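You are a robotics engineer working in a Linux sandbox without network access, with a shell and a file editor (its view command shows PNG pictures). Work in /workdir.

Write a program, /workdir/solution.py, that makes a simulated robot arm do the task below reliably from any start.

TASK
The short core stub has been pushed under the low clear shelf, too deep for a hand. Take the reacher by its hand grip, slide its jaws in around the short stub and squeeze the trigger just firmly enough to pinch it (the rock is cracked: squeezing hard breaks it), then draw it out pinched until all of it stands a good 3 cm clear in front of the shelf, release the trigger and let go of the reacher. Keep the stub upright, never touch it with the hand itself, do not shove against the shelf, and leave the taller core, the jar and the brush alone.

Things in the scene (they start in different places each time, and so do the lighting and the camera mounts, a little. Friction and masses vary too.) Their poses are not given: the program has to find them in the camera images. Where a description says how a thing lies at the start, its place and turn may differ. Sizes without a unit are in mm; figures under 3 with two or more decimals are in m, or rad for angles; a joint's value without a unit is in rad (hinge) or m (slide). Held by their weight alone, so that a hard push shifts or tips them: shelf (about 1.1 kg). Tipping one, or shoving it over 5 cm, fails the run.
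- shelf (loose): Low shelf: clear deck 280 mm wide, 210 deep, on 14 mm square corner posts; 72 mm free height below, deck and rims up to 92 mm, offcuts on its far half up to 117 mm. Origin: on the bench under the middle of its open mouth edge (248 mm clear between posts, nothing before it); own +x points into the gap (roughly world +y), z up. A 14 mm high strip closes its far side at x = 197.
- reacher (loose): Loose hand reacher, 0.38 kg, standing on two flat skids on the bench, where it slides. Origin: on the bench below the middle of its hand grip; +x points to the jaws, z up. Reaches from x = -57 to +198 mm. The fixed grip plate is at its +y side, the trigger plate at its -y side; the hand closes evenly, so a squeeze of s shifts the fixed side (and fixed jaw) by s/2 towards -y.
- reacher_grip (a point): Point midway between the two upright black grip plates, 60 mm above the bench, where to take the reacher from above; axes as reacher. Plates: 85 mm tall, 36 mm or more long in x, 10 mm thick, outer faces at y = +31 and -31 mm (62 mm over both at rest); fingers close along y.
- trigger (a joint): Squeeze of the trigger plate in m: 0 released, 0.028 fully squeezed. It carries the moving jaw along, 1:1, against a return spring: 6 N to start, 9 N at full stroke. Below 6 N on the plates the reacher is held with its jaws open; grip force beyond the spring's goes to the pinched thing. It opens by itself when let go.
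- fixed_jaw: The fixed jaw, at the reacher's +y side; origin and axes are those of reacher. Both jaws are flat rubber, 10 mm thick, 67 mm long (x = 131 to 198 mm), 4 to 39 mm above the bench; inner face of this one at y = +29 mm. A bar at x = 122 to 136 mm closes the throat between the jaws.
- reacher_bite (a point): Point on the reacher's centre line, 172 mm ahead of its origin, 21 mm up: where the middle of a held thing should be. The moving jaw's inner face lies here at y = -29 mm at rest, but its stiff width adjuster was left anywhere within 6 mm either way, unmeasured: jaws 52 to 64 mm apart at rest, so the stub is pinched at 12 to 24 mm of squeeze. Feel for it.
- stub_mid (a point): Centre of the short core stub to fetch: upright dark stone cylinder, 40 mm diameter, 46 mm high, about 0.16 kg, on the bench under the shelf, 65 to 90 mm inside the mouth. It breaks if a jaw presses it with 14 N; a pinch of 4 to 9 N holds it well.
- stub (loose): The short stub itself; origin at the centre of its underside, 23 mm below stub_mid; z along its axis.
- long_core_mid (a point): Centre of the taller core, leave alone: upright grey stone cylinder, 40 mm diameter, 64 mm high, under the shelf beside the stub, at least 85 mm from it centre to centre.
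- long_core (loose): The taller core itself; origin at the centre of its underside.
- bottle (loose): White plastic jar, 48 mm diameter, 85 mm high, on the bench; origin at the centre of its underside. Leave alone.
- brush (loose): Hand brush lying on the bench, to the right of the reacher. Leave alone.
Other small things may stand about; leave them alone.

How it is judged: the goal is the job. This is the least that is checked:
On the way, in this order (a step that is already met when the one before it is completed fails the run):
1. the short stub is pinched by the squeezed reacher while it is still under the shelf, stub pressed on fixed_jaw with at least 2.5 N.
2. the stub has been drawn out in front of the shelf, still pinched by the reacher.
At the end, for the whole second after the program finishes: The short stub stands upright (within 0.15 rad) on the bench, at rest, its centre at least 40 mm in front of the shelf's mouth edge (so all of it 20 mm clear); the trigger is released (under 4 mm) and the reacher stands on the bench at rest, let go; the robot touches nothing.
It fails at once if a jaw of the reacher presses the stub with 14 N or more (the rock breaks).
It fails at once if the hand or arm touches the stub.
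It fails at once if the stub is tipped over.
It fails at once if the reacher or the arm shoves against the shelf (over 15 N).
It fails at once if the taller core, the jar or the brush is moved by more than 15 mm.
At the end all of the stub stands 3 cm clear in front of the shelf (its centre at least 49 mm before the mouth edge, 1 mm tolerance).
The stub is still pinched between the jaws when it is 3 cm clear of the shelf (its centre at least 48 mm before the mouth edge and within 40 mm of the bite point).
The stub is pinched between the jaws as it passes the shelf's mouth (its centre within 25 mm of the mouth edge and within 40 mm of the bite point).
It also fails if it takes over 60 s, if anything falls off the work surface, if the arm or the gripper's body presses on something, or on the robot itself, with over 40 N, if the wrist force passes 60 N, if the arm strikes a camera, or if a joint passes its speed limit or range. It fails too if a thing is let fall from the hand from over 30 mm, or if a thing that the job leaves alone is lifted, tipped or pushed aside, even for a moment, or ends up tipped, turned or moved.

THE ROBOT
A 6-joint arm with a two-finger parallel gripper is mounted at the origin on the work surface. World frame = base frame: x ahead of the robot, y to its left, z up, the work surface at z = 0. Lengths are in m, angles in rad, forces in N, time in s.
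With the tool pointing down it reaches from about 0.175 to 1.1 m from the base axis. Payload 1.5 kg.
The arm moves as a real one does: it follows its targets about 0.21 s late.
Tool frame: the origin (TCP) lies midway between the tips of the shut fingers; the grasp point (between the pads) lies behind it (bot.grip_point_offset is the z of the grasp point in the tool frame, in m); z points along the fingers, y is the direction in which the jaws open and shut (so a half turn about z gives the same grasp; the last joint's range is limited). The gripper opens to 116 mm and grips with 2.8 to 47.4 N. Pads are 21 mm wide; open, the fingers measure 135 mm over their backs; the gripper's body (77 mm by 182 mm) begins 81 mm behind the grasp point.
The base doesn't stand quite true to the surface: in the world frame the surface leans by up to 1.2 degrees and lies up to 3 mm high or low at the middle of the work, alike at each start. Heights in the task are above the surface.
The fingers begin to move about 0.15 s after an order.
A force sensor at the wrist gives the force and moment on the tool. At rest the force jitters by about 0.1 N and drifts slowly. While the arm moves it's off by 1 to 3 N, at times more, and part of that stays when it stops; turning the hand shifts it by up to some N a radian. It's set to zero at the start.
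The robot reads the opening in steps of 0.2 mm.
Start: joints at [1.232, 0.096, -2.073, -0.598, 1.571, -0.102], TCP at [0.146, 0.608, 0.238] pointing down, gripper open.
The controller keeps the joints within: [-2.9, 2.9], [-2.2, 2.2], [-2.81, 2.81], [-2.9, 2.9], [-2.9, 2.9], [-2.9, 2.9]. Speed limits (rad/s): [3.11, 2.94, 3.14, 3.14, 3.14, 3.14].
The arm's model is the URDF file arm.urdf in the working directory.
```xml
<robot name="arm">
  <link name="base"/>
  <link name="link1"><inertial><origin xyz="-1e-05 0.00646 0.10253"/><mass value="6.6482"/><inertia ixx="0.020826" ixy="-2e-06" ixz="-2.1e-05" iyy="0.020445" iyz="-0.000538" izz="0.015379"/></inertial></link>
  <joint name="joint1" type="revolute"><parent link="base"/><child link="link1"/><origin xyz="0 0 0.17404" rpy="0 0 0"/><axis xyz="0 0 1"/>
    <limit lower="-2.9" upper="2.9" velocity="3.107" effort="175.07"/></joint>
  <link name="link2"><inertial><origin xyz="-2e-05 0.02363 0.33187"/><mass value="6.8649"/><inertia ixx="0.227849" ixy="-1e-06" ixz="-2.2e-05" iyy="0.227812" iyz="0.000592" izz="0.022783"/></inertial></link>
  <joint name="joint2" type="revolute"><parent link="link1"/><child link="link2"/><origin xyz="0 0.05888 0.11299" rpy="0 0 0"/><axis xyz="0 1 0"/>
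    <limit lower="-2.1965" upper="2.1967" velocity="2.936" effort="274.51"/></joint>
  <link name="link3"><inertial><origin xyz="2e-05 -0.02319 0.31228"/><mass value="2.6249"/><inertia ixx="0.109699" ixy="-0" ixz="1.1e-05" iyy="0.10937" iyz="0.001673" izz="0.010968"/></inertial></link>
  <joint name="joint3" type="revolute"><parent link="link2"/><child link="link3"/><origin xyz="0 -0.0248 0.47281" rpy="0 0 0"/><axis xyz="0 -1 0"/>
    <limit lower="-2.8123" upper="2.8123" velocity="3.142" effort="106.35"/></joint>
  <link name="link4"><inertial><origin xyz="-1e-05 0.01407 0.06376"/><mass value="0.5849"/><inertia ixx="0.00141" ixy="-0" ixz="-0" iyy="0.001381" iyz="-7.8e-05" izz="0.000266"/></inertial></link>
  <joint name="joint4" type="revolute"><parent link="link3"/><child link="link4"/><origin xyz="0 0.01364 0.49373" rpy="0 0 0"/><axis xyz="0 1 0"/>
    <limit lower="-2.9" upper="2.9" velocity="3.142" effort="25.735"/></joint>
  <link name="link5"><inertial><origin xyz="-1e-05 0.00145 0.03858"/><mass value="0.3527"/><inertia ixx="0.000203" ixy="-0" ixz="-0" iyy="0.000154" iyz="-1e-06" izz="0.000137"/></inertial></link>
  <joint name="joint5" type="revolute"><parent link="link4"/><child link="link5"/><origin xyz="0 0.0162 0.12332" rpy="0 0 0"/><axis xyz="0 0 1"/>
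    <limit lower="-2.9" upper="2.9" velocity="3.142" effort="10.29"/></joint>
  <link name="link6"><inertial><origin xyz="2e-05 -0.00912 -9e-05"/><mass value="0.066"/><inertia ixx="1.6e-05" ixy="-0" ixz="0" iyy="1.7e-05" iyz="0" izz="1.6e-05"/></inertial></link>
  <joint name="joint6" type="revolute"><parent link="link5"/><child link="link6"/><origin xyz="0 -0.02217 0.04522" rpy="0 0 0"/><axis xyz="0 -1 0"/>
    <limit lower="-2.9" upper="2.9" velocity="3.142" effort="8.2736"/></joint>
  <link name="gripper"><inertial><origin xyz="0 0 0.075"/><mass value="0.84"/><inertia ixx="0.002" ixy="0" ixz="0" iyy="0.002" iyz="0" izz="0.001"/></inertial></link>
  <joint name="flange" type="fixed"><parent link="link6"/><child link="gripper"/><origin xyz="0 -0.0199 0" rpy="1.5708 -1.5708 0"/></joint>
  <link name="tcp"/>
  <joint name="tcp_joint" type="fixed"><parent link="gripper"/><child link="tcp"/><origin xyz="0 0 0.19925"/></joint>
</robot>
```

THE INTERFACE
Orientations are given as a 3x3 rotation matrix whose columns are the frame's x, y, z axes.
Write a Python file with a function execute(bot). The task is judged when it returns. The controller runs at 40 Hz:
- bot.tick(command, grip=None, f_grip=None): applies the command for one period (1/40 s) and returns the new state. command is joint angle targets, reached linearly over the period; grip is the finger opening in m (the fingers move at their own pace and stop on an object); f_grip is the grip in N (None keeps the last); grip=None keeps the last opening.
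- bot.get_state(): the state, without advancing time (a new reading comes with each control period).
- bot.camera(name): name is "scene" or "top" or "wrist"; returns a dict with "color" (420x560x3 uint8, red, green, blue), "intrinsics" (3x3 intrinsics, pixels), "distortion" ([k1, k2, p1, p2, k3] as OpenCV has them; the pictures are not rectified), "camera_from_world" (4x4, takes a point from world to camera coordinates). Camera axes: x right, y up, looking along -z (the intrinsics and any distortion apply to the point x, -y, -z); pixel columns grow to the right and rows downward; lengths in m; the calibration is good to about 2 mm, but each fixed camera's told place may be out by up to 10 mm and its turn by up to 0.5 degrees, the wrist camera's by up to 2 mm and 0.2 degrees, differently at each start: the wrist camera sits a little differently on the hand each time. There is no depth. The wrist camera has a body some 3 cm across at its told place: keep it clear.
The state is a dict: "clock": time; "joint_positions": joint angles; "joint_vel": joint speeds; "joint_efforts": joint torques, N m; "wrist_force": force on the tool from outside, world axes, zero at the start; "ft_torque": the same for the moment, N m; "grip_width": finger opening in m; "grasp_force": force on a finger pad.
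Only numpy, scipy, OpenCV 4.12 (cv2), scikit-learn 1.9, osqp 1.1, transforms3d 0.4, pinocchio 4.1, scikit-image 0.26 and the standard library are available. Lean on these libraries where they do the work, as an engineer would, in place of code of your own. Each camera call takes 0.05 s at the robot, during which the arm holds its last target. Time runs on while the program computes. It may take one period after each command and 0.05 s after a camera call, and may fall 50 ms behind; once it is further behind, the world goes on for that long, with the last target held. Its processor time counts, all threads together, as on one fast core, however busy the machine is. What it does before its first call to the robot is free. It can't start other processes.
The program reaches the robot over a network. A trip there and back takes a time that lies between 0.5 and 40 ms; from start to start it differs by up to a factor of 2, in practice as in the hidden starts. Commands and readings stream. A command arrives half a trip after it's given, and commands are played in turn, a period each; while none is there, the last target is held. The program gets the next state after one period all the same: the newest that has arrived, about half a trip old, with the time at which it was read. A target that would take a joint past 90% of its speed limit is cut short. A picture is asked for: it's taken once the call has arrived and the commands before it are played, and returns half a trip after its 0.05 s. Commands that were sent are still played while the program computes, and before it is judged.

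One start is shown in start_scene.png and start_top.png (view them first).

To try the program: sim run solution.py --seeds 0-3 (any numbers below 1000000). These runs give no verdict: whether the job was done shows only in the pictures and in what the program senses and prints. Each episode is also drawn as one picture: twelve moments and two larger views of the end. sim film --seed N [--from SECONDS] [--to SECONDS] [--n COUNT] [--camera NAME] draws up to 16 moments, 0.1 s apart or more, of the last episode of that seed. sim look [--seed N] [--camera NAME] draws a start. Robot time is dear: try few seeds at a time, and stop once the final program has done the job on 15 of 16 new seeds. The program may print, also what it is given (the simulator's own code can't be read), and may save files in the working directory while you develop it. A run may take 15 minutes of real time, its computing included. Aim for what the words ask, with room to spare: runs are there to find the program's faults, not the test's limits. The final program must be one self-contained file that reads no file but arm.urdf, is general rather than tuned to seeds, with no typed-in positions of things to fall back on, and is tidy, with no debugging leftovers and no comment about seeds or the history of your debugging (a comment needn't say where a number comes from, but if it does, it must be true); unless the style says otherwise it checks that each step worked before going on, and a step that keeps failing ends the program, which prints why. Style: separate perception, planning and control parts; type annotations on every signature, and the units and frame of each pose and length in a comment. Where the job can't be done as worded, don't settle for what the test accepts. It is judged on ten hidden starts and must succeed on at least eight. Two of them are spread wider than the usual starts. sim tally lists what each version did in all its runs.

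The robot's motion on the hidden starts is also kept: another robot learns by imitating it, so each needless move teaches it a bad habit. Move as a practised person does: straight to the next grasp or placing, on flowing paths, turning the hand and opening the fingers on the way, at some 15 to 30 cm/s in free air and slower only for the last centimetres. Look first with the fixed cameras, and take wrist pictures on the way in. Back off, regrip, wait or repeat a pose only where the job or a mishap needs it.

View /workdir/start_scene.png

View /workdir/start_top.png

```bash
cd /workdir; ls -la; sim --help; sim run --help; sim look --help; sim film --help; nproc; python3 -V; cat arm.urdf | head -5
```

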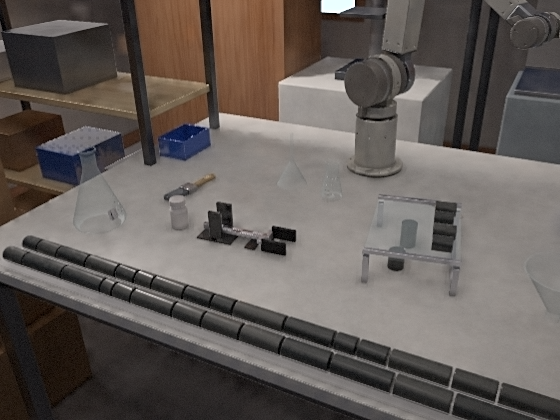

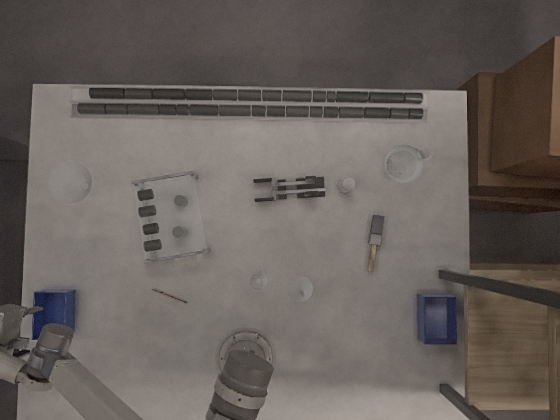

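```text
total 612
drwxr-xr-x  3 agent agent   4096 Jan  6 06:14 .
drwxr-xr-x 23 root  root    4096 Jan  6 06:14 ..
-rw-r--r--  1 agent agent   3054 Jan  1  1970 arm.urdf
drwxr-xr-x  2 agent agent   4096 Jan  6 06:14 pics
-rw-r--r--  1 agent agent 324019 Jan  1  1970 start_scene.png
-rw-r--r--  1 agent agent 281203 Jan  1  1970 start_top.png
usage: sim [-h] {run,look,film,tally} ...

positional arguments:
  {run,look,film,tally}

options:
  -h, --help            show this help message and exit
usage: sim run [-h] [--seeds SEEDS] [--film] program

positional arguments:
  program

options:
  -h, --help     show this help message and exit
  --seeds SEEDS
  --film
usage: sim look [-h] [--seed SEED] [--camera CAMERA]

options:
  -h, --help       show this help message and exit
  --seed SEED
  --camera CAMERA
usage: sim film [-h] [--seed SEED] [--from START] [--to STOP] [--n N]
                [--camera CAMERA]

options:
  -h, --help       show this help message and exit
  --seed SEED
  --from START
  --to STOP
  --n N
  --camera CAMERA
4
Python 3.13.15
<robot name="arm">
  <link name="base"/>
  <link name="link1"><inertial><origin xyz="-1e-05 0.00646 0.10253"/><mass value="6.6482"/><inertia ixx="0.020826" ixy="-2e-06" ixz="-2.1e-05" iyy="0.020445" iyz="-0.000538" izz="0.015379"/></inertial></link>
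  <joint name="joint1" type="revolute"><parent link="base"/><child link="link1"/><origin xyz="0 0 0.17404" rpy="0 0 0"/><axis xyz="0 0 1"/>
    <limit lower="-2.9" upper="2.9" velocity="3.107" effort="175.07"/></joint>
```

```bash
cd /workdir; mkdir -p dev data; cat > dev/cap.py <<'E'
import numpy as np, pickle, time, os
def execute(bot):
    s=bot.get_state(); print(s, bot.grip_point_offset, [a for a in dir(bot) if not a.startswith('_')])
    d={n:bot.camera(n) for n in ("scene","top","wrist")}
    d['state']=s
    k=len(os.listdir('/workdir/data'))
    pickle.dump(d,open(f'/workdir/data/cap{k}.pkl','wb'))
    np.set_printoptions(precision=4,suppress=True)
    for n in ("scene","top","wrist"):
        print(n,d[n].keys(),d[n]['intrinsics'],d[n]['distortion'],np.linalg.inv(d[n]['camera_from_world']))
E
time sim run dev/cap.py --seeds 0-1; ls data pics; sim tally
```

```text
seed 0: ran (1.47 s)
  peaks (forces smoothed over 0.04 s; joint_speed as a share of its limit): {'wrist_N': 0.02, 'joint_speed': 0.0}
  printed:
    {'clock': 0.0, 'joint_positions': array([ 1.23249518,  0.09602465, -2.07381544, -0.59747603,  1.57080453,
           -0.10251406]), 'joint_vel': array([ 0.00042661, -0.00040605, -0.0007727 , -0.00023924, -0.00055282,
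            0.00034206]), 'joint_efforts': array([-1.36938743e-02, -2.10507846e+01,  2.06055264e+01, -2.36290735e+00,
           -1.08042706e-02,  6.19298551e-03]), 'wrist_force': array([0., 0., 0.]), 'ft_torque': array([-4.40678449e-05, -6.20048656e-04,  3.75073880e-04]), 'grasp_force': 0.0, 'grip_width': 0.116025} -0.0115 ['IKError', 'camera', 'get_state', 'grip_point_offset', 'tick']
    scene dict_keys(['color', 'intrinsics', 'distortion', 'camera_from_world']) [[541.7887   0.     284.3975]
     [  0.     541.7887 212.9586]
     [  0.       0.       1.    ]] [-0.0081  0.      0.      0.      0.    ] [[-0.4826 -0.4218  0.7676  1.5914]
     [ 0.8755 -0.2582  0.4085  0.4969]
     [ 0.0259  0.8691  0.4939  0.7554]
     [ 0.      0.      0.      1.    ]]
    top dict_keys(['color', 'intrinsics', 'distortion', 'camera_from_world']) [[392.8249   0.     274.5447]
     [  0.     392.8249 211.5691]
     [  0.       0.       1.    ]] [-0.0171  0.      0.      0.      0.    ] [[-0.0102  0.9968 -0.0793  0.4258]
     [-0.9998 -0.0113 -0.014  -0.1134]
     [-0.0148  0.0791  0.9968  1.3872]
     [ 0.      0.      0.      1.    ]]
    wrist dict_keys(['color', 'intrinsics', 'distortion', 'camera_from_world']) [[319.2452   0.     280.4083]
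     [  0.     319.2452 213.9874]
     [  0.       0.       1.    ]] [-0.0644  0.      0.      0.      0.    ] [[ 0.9724  0.2237  0.0669  0.1687]
     [-0.2334  0.9331  0.2734  0.6865]
     [-0.0013 -0.2815  0.9596  0.4164]
     [ 0.      0.      0.      1.    ]]
seed 1: ran (1.46 s)
  peaks (forces smoothed over 0.04 s; joint_speed as a share of its limit): {'wrist_N': 0.02, 'joint_speed': 0.0}
  printed:
    {'clock': 0.0, 'joint_positions': array([ 1.23250181,  0.09603073, -2.07382468, -0.59748264,  1.57080641,
           -0.10249652]), 'joint_vel': array([-2.17718458e-04,  4.81576457e-05, -6.35276118e-04,  1.09772654e-04,
            1.24015411e-03,  1.15506119e-03]), 'joint_efforts': array([-1.03057463e-02, -2.10712726e+01,  2.06132592e+01, -2.36058707e+00,
            6.46087577e-03,  1.44929725e-02]), 'wrist_force': array([0., 0., 0.]), 'ft_torque': array([0.00718672, 0.00479087, 0.00270803]), 'grasp_force': 0.0, 'grip_width': 0.116025} -0.0115 ['IKError', 'camera', 'get_state', 'grip_point_offset', 'tick']
    scene dict_keys(['color', 'intrinsics', 'distortion', 'camera_from_world']) [[541.7887   0.     284.3975]
     [  0.     541.7887 212.9586]
     [  0.       0.       1.    ]] [-0.0081  0.      0.      0.      0.    ] [[-0.4656 -0.4178  0.7802  1.5959]
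     [ 0.8847 -0.2434  0.3977  0.4773]
     [ 0.0238  0.8753  0.4829  0.7129]
     [ 0.      0.      0.      1.    ]]
    top dict_keys(['color', 'intrinsics', 'distortion', 'camera_from_world']) [[392.8249   0.     274.5447]
     [  0.     392.8249 211.5691]
     [  0.       0.       1.    ]] [-0.0171  0.      0.      0.      0.    ] [[-0.02    0.9959 -0.0879  0.4034]
     [-0.9996 -0.0218 -0.02   -0.1016]
     [-0.0218  0.0874  0.9959  1.4053]
     [ 0.      0.      0.      1.    ]]
    wrist dict_keys(['color', 'intrinsics', 'distortion', 'camera_from_world']) [[319.2452   0.     280.4083]
     [  0.     319.2452 213.9874]
     [  0.       0.       1.    ]] [-0.0644  0.      0.      0.      0.    ] [[ 0.9724  0.2237  0.0669  0.1687]
     [-0.2334  0.9331  0.2734  0.6865]
     [-0.0013 -0.2815  0.9596  0.4164]
     [ 0.      0.      0.      1.    ]]
2 run
data:
cap0.pkl
cap1.pkl

pics:
version 1, dev/cap.py: 2 runs, on seeds 0-1; peak wrist force 0 N, highest fall 0 mm, largest shift of a thing to be left alone 0 mm
The program as it stands hasn't run.

real	0m8.373s
user	0m0.057s
sys	0m0.020s
```

```bash
cd /workdir; sed -i '/^    np.set_print/,$d; s/; print(s.*//' dev/cap.py; sim run dev/cap.py --seeds 2-11 | grep -c ran; cat > dev/mont.py <<'E'
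import pickle,cv2,numpy as np
for n,crop in (('top',(60,330,60,460)),('scene',(130,360,120,540))):
    ims=[]
    for k in range(12):
        d=pickle.load(open(f'data/cap{k}.pkl','rb'))
        im=d[n]['color'][crop[0]:crop[1],crop[2]:crop[3],::-1]
        ims.append(cv2.resize(im,None,fx=1.5,fy=1.5,interpolation=cv2.INTER_CUBIC))
    cv2.imwrite(f'pics/m_{n}.png',np.vstack([np.hstack(ims[i*3:i*3+3]) for i in range(4)]))
d=pickle.load(open(f'data/cap0.pkl','rb'));cv2.imwrite('pics/w.png',d['wrist']['color'][...,::-1])
E
python3 dev/mont.py
```

View /workdir/pics/m_top.png

View /workdir/pics/m_scene.png

View /workdir/pics/w.png

```text
10
```

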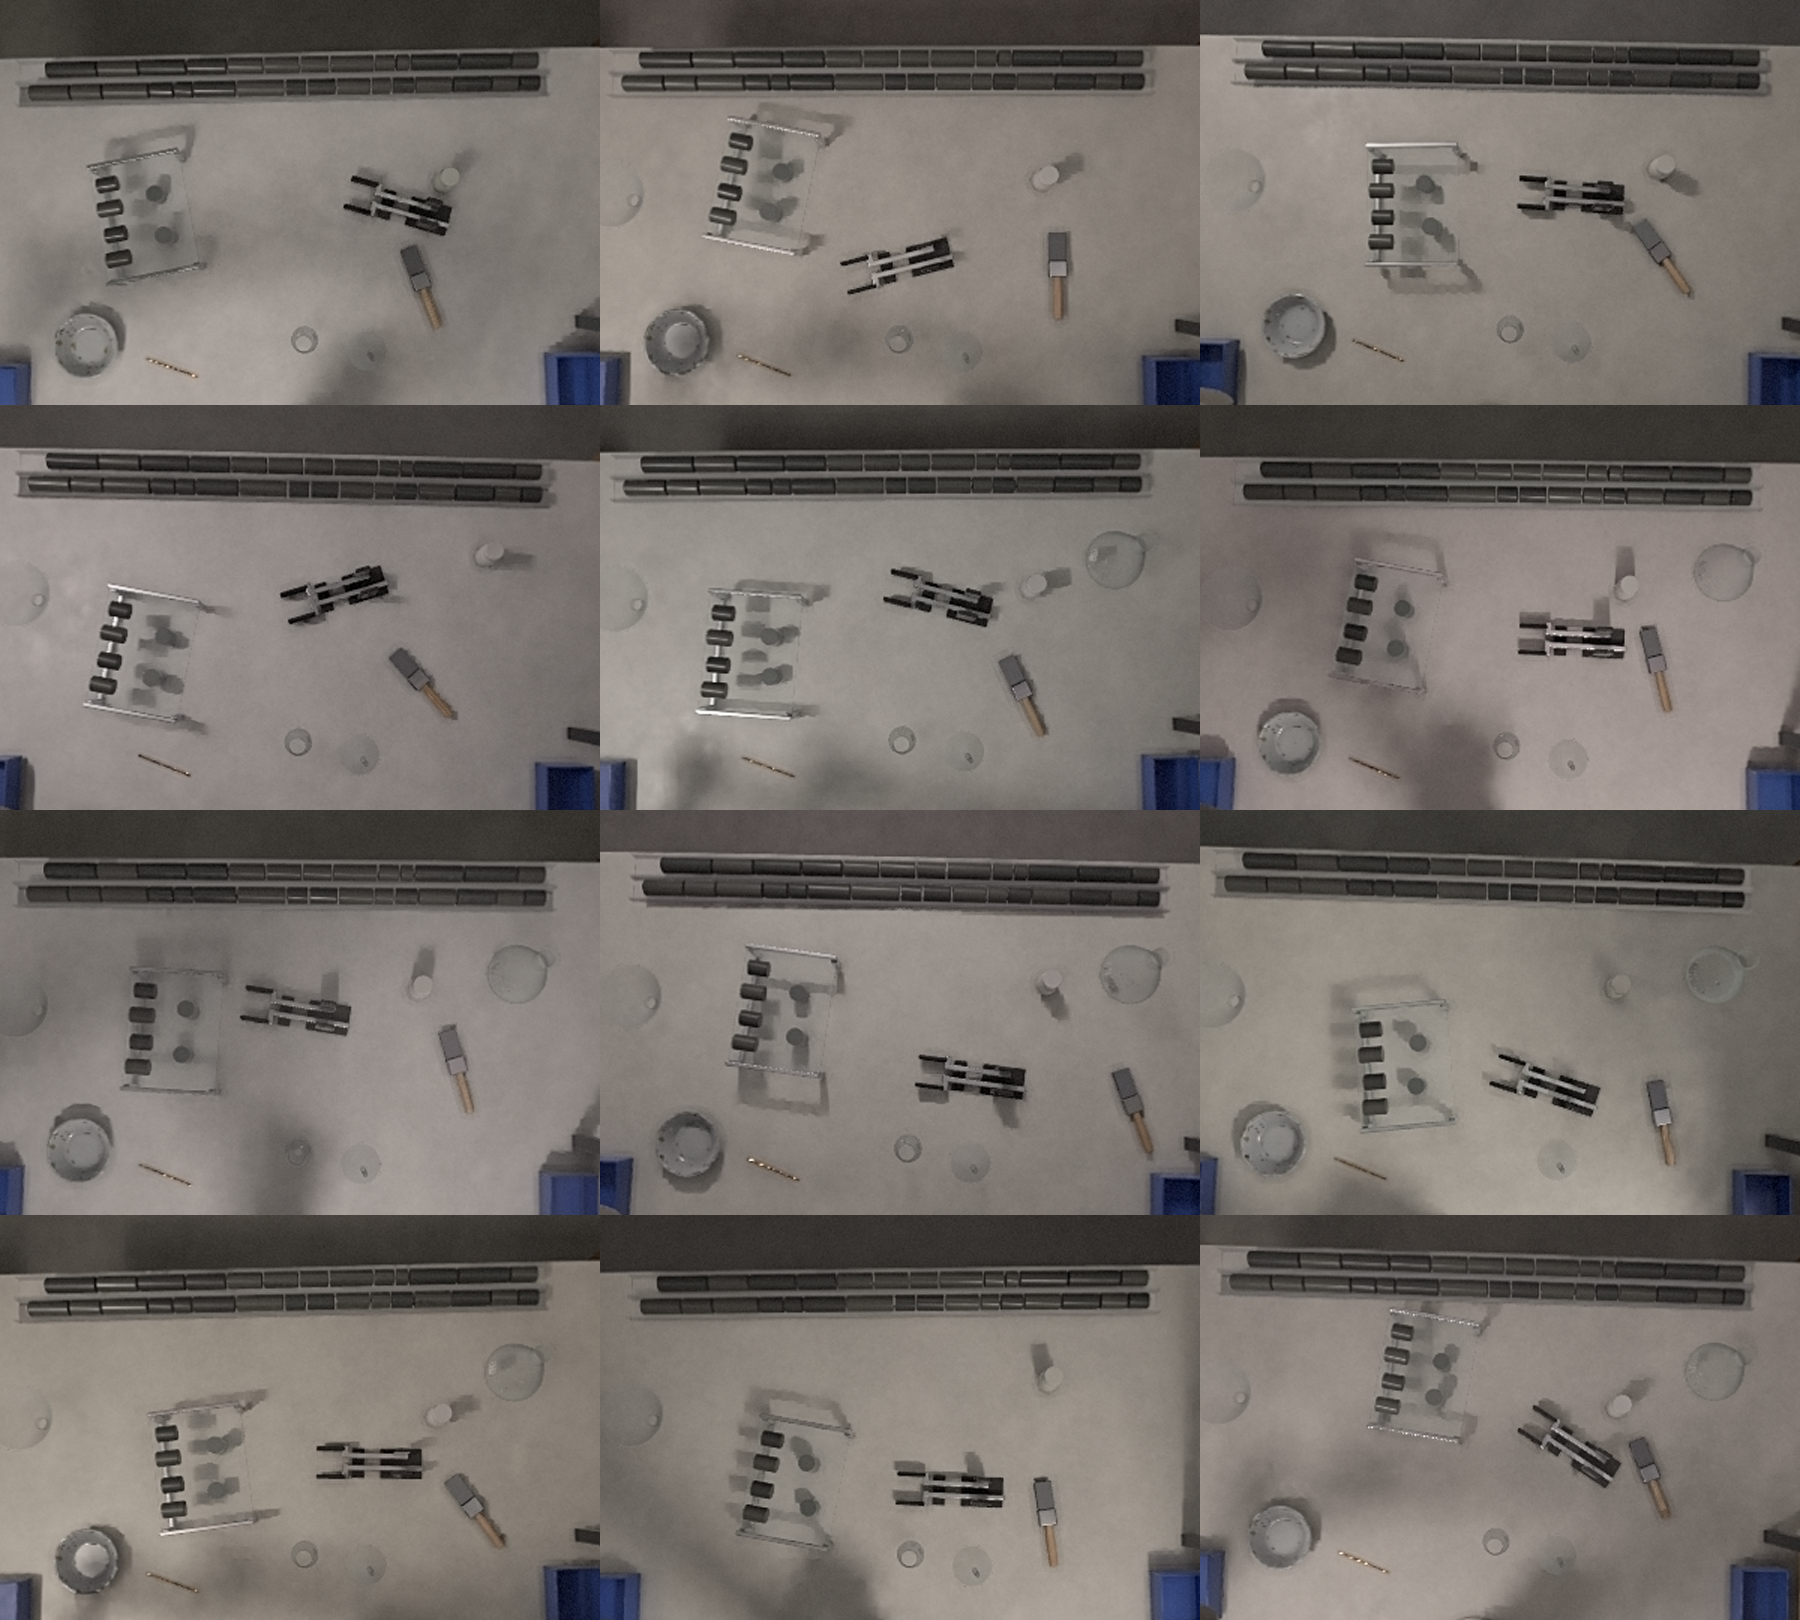

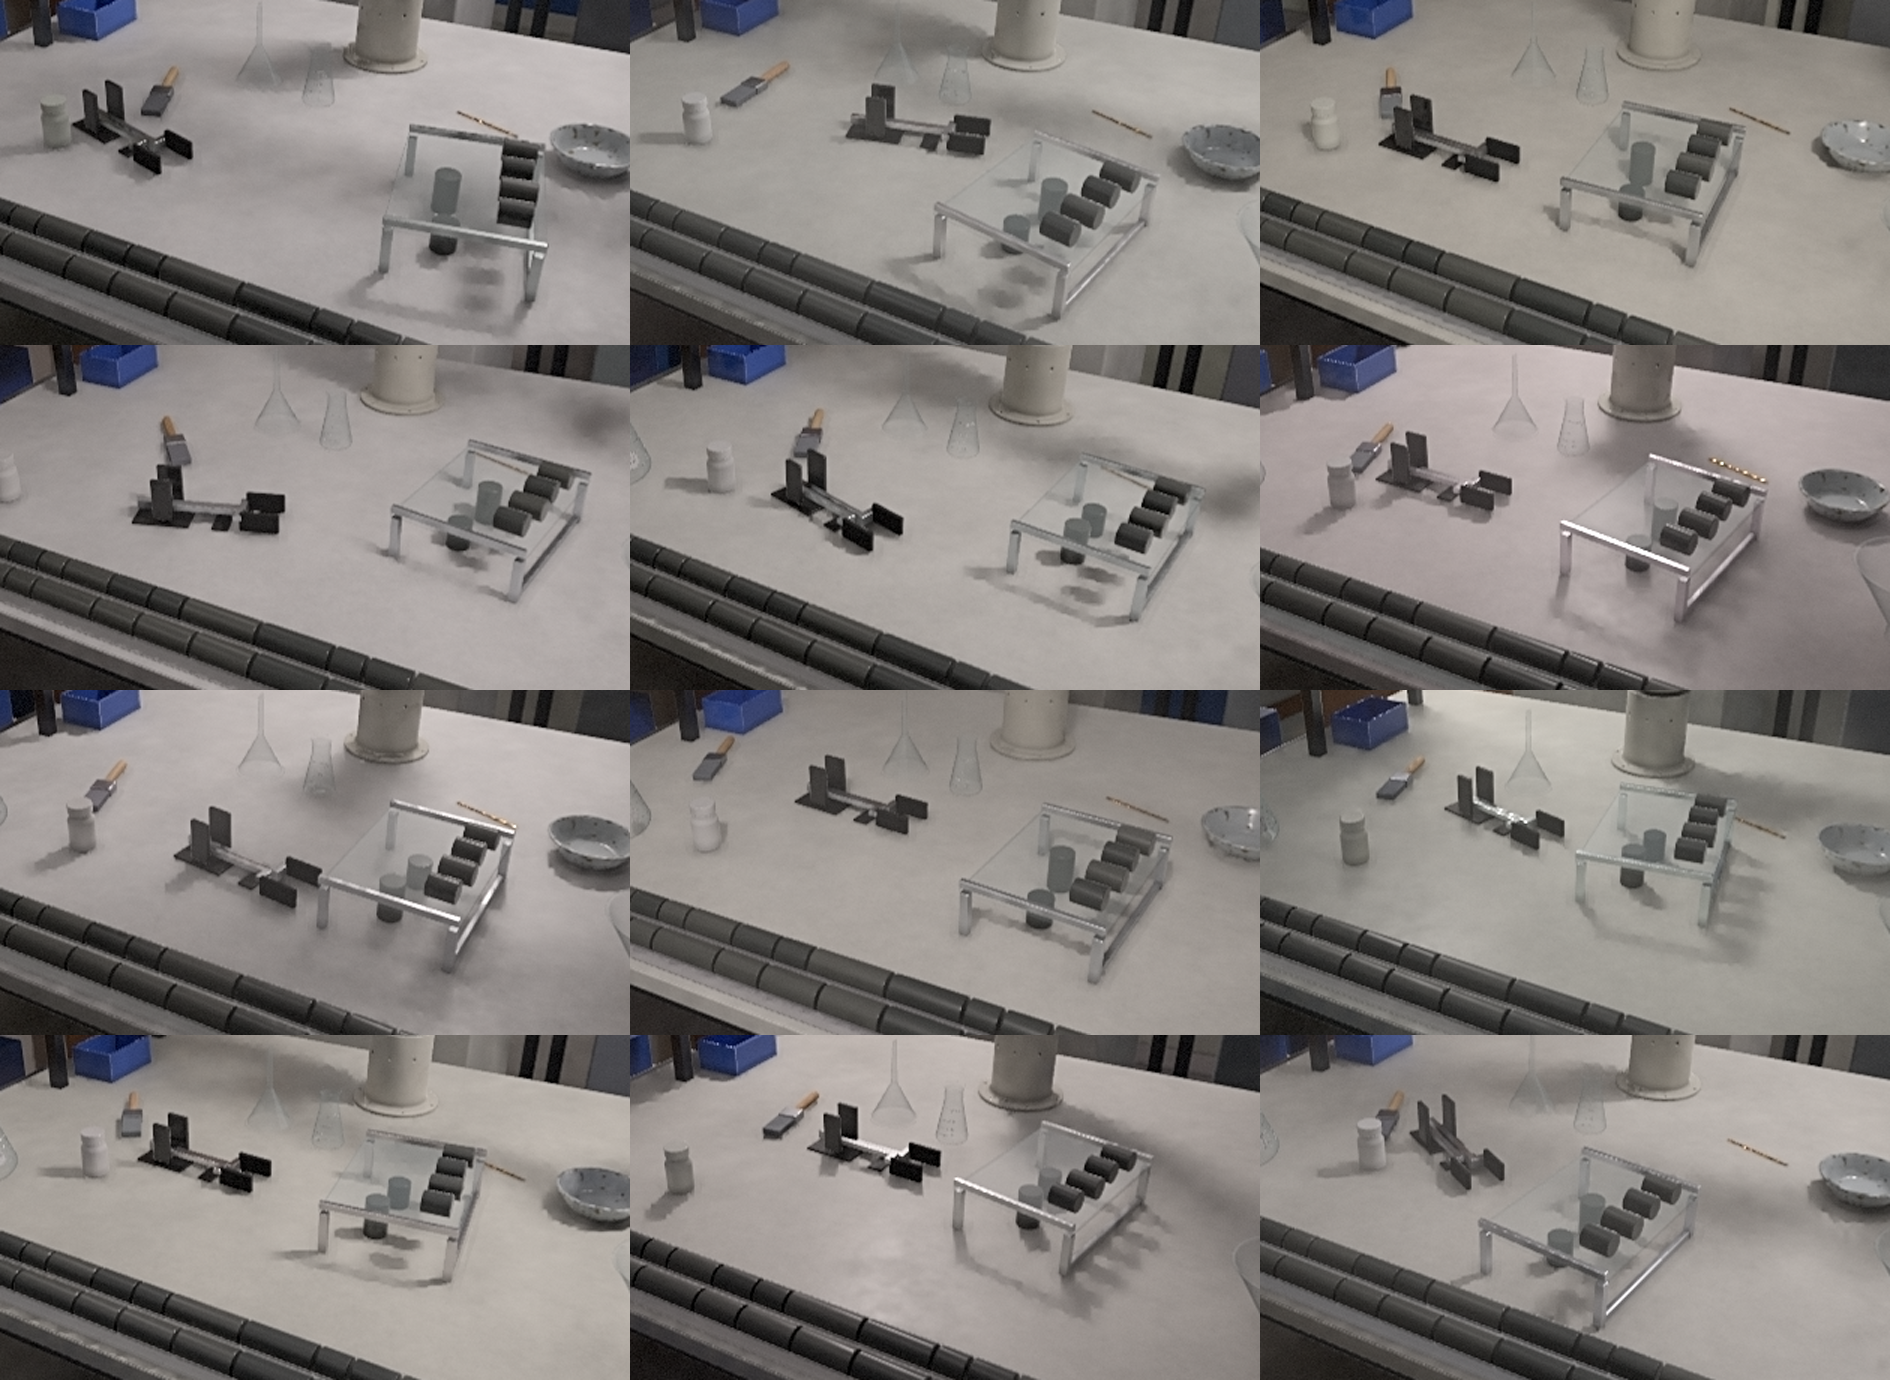

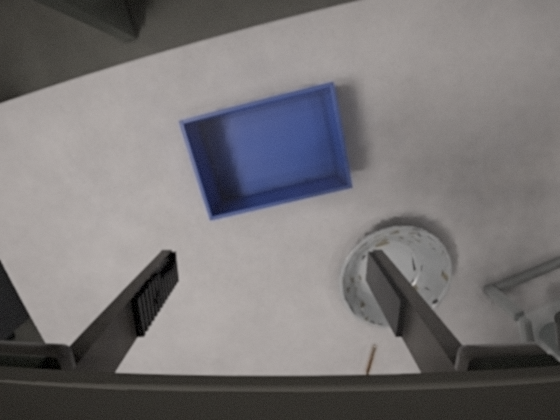

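```bash
cd /workdir; cat > dev/kin.py <<'E'
import numpy as np, pinocchio as pin
M=pin.buildModelFromUrdf('/workdir/arm.urdf'); D=M.createData(); F=M.getFrameId('tcp')
def fk(q):
    pin.framesForwardKinematics(M,D,np.asarray(q,float)); return D.oMf[F].homogeneous.copy()
def ik(T,q):
    q=np.array(q,float)
    for _ in range(30):
        C=fk(q); e=np.r_[T[:3,3]-C[:3,3],pin.log3(T[:3,:3]@C[:3,:3].T)]
        if np.abs(e).max()<1e-7:break
        J=pin.computeFrameJacobian(M,D,q,F,pin.LOCAL_WORLD_ALIGNED)
        q+=np.linalg.solve(J,e)
    return q
E
cat > dev/a.py <<'E'
import sys;sys.path.insert(0,'dev')
from kin import *
import pickle,cv2
np.set_printoptions(precision=4,suppress=True)
ims=[]
for k in range(4):
    d=pickle.load(open(f'data/cap{k}.pkl','rb'))
    T=fk(d['state']['joint_positions'])
    if k==0:print(T)
    if k<2:print(np.linalg.inv(T)@np.linalg.inv(d['wrist']['camera_from_world']))
    c=d['top']
    X,Y=np.meshgrid(np.arange(0.9,0.1,-.0015),np.arange(0.65,-0.65,-.0015),indexing='ij')
    P=np.stack([X,Y,0*X,0*X+1],-1).reshape(-1,4)@c['camera_from_world'].T
    P=P[:,:3]*[1,-1,-1]
    uv=cv2.projectPoints(P,np.zeros(3),np.zeros(3),c['intrinsics'],np.array(c['distortion']))[0].reshape(*X.shape,2).astype('f4')
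    im=cv2.remap(c['color'],uv,None,cv2.INTER_CUBIC)[...,::-1].copy()
    for x in np.arange(.2,.9,.1):
        for y in np.arange(-.6,.61,.1):
            cv2.circle(im,(int((.65-y)/.0015),int((.9-x)/.0015)),2,(0,0,255) if abs(y)>.01 else (255,0,0),-1)
    ims.append(im)
cv2.imwrite('pics/a.png',np.vstack([np.hstack(ims[:2]),np.hstack(ims[2:])]))
E
python3 dev/a.py
```

View /workdir/pics/a.png

```text
[[ 0.2336  0.9723 -0.0005  0.1459]
 [ 0.9723 -0.2336 -0.0015  0.6073]
 [-0.0016 -0.0002 -1.      0.2377]
 [ 0.      0.      0.      1.    ]]
[[ 0.0002  0.96    0.28    0.0821]
 [ 1.     -0.0005  0.001   0.0037]
 [ 0.0011  0.28   -0.96   -0.1789]
 [ 0.      0.      0.      1.    ]]
[[ 0.0002  0.96    0.28    0.0821]
 [ 1.     -0.0005  0.001   0.0037]
 [ 0.0011  0.28   -0.96   -0.1789]
 [ 0.      0.      0.      1.    ]]
```

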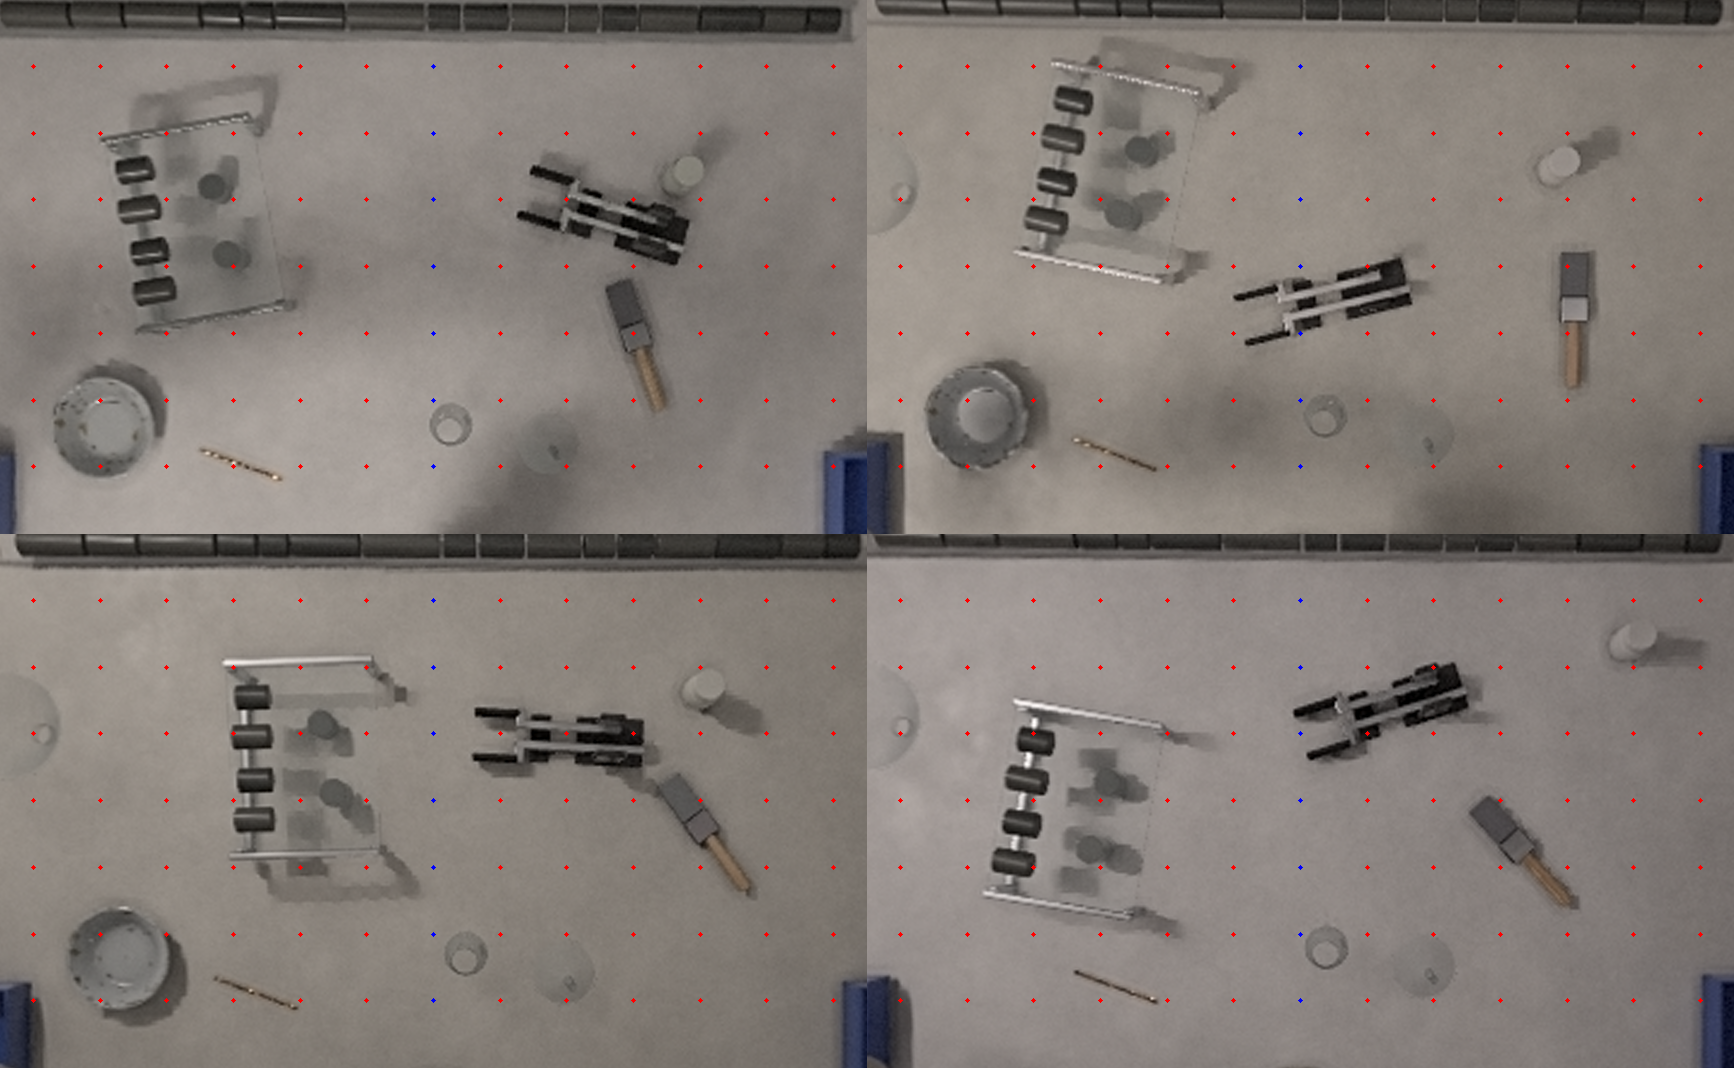

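```bash
cd /workdir; cat > dev/lib.py <<'E'
import sys;sys.path.insert(0,'/workdir/dev')
from kin import *
import pickle
def pose(x,y,z,yaw):
    c,s=np.cos(yaw),np.sin(yaw);T=np.eye(4);T[:3,:3]=[[c,s,0],[s,-c,0],[0,0,-1]];T[:3,3]=x,y,z;return T
class A:
    def __init__(s,bot):
        s.bot=bot;s.st=bot.get_state();s.q=s.st['joint_positions'].copy();T=fk(s.q);s.p=np.r_[T[:3,3],np.arctan2(T[1,0],T[0,0])];s.log=[];s.pics=[]
    def tick(s,p=None,**k):
        if p is not None: s.p=np.array(p,float);s.q=ik(pose(*p),s.q)
        s.st=s.bot.tick(s.q,**k);s.log.append((s.p.copy(),k,s.st));return s.st
    def go(s,p,T,pics=(),**k):
        a=s.p.copy();n=int(T*40)
        for i in range(1,n+1):
            u=i/n;s.tick(a+(np.array(p)-a)*(10*u**3-15*u**4+6*u**5),**k)
            if i in pics:s.pic()
    def wait(s,T,**k):
        for i in range(int(T*40)):s.tick(**k)
    def pic(s,n='wrist'):
        a=s.bot.get_state();c=s.bot.camera(n);c['before']=a;c['after']=s.bot.get_state();c['name']=n;s.pics.append(c)
    def save(s,f):pickle.dump(dict(log=s.log,pics=s.pics),open('/workdir/data/'+f,'wb'))
E
cat > dev/survey.py <<'E'
exec(open('/workdir/dev/lib.py').read())
def execute(bot):
    a=A(bot);h=np.pi/2
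    for p,T in (((.45,.36,.2,h),2),((.58,.3,.17,h),1),((.58,.18,.17,h),1),((.58,-.2,.17,h),2),((.55,-.3,.17,1.83),1),((.55,-.3,.11,1.83),.7)):
        a.go(p,T);a.wait(.5);a.pic()
    a.go((.58,-.3,.2,h),.7)
    a.go((.58,.4,.2,h),3.5,pics=(30,45,60,75,90,105))
    a.go((.42,.13,.2,h),1.5,grip=0,f_grip=10)
    for x,y in ((.42,.13),(.74,.12),(.75,-.2),(.55,-.02),(.41,-.17)):
        a.go((x,y,.12 if y<-.1 else .05,h),1.3);a.go((x,y,.014,h),.8);a.wait(.4);f0=a.st['wrist_force'][2]
        while a.st['wrist_force'][2]-f0<2 and a.p[2]>-.02: a.tick(a.p-[0,0,.00015,0])
        print(fk(a.st['joint_positions'])[:3,3],a.p,a.st['wrist_force'])
        a.go((x,y,.05,h),.5)
    a.save('survey.pkl')
E
sim run dev/survey.py --seeds 0
cat > dev/a.py <<'E'
import pickle,cv2,numpy as np
d=pickle.load(open('data/survey.pkl','rb'))
ims=[p['color'][...,::-1] for p in d['pics']]
cv2.imwrite('pics/a.png',np.vstack([np.hstack(ims[i*3:i*3+3]) for i in range(4)]))
E
python3 dev/a.py
```

View /workdir/pics/a.png

```text
seed 0: stopped at 40.46 s: the force at the wrist passed 60 N (40.46 s)
  peaks (forces smoothed over 0.04 s; joint_speed as a share of its limit): {'wrist_N': 63.48, 'joint_speed': 0.32}
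  printed:
    [0.4200396  0.12997411 0.00370202] [0.42       0.13       0.00245    1.57079633] [-2.85184057  0.33019941  3.32413387]
    [0.73990635 0.11952895 0.00332259] [0.74       0.12       0.00215    1.57079633] [-5.00153447 -0.17665516  5.3543532 ]
    [ 0.75003393 -0.19994558 -0.00180276] [ 0.75       -0.2        -0.0031      1.57079633] [-4.33080514  1.16572808  4.89238726]
    [ 0.55002265 -0.0200117   0.00116356] [ 5.50000000e-01 -2.00000000e-02 -1.00000000e-04  1.57079633e+00] [-3.95333392  0.15659636  5.42060945]
seed 0 drawn, picture: /workdir/pics/film_13_0.png
1 run
Traceback (most recent call last):
  File "/workdir/dev/a.py", line 2, in <module>
    d=pickle.load(open('data/survey.pkl','rb'))
                  ~~~~^^^^^^^^^^^^^^^^^^^^^^^^
FileNotFoundError: [Errno 2] No such file or directory: 'data/survey.pkl'
```

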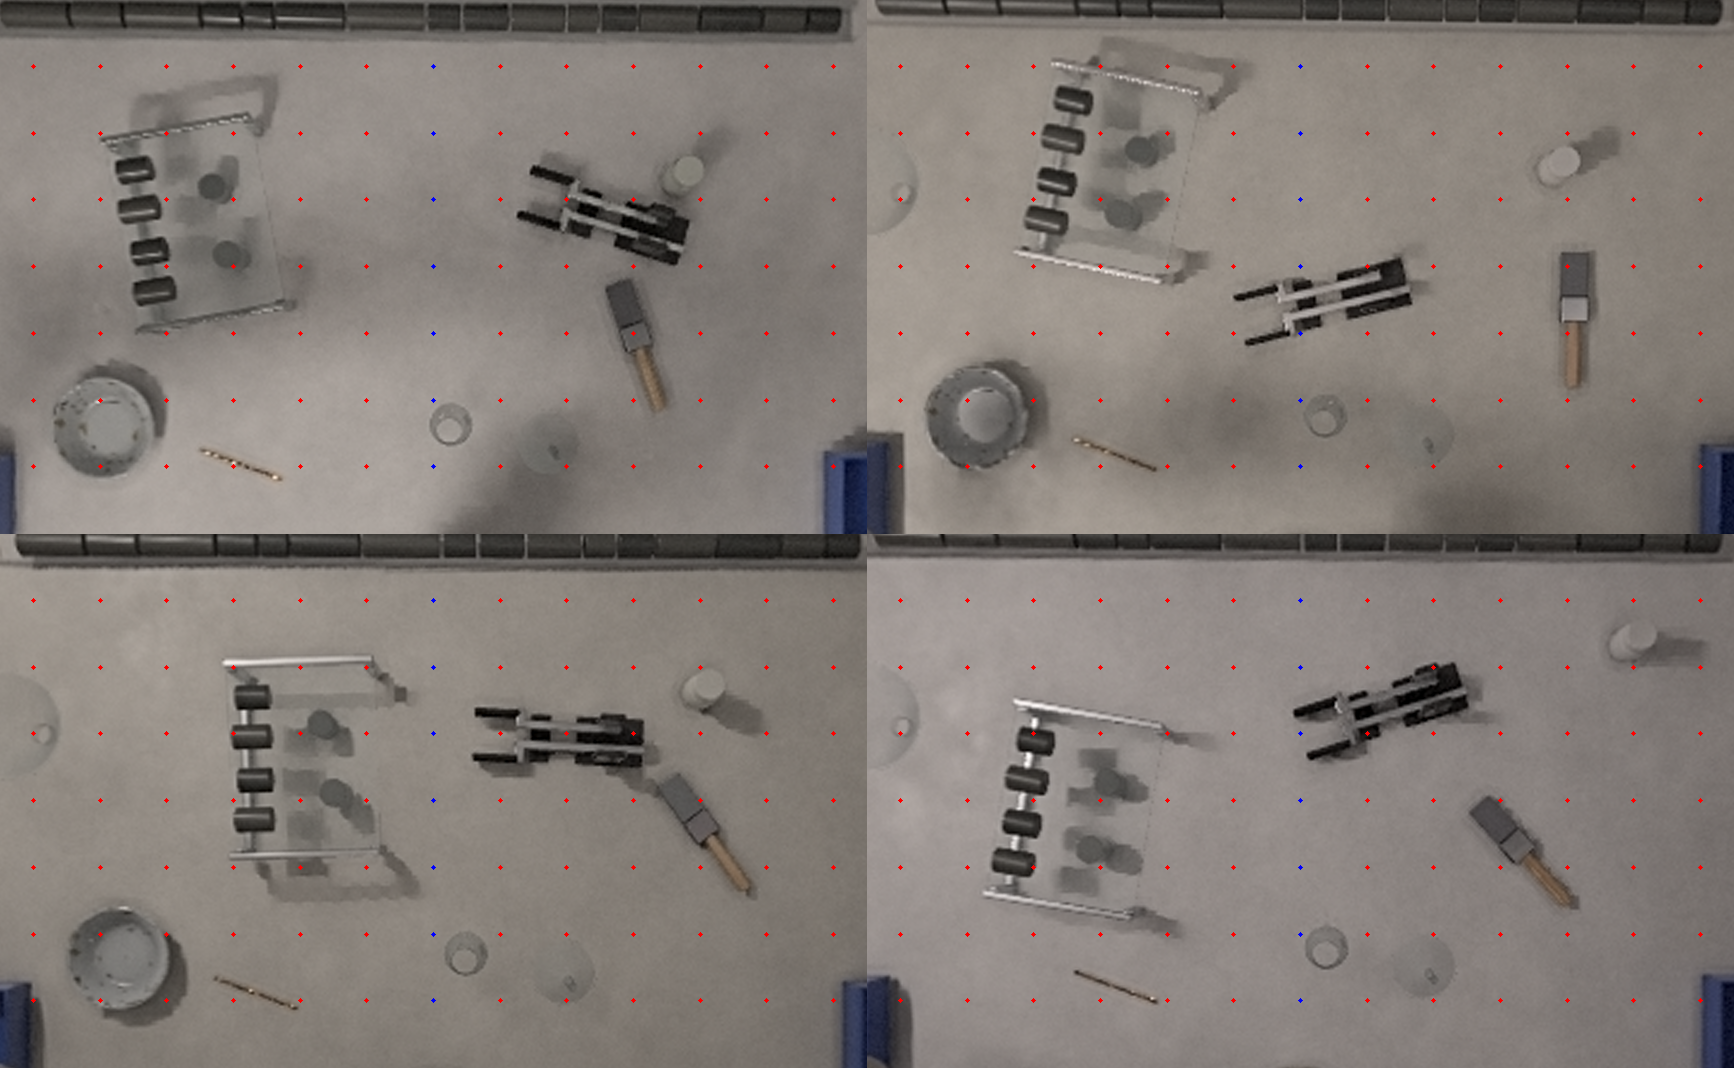

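View /workdir/pics/film_13_0.png

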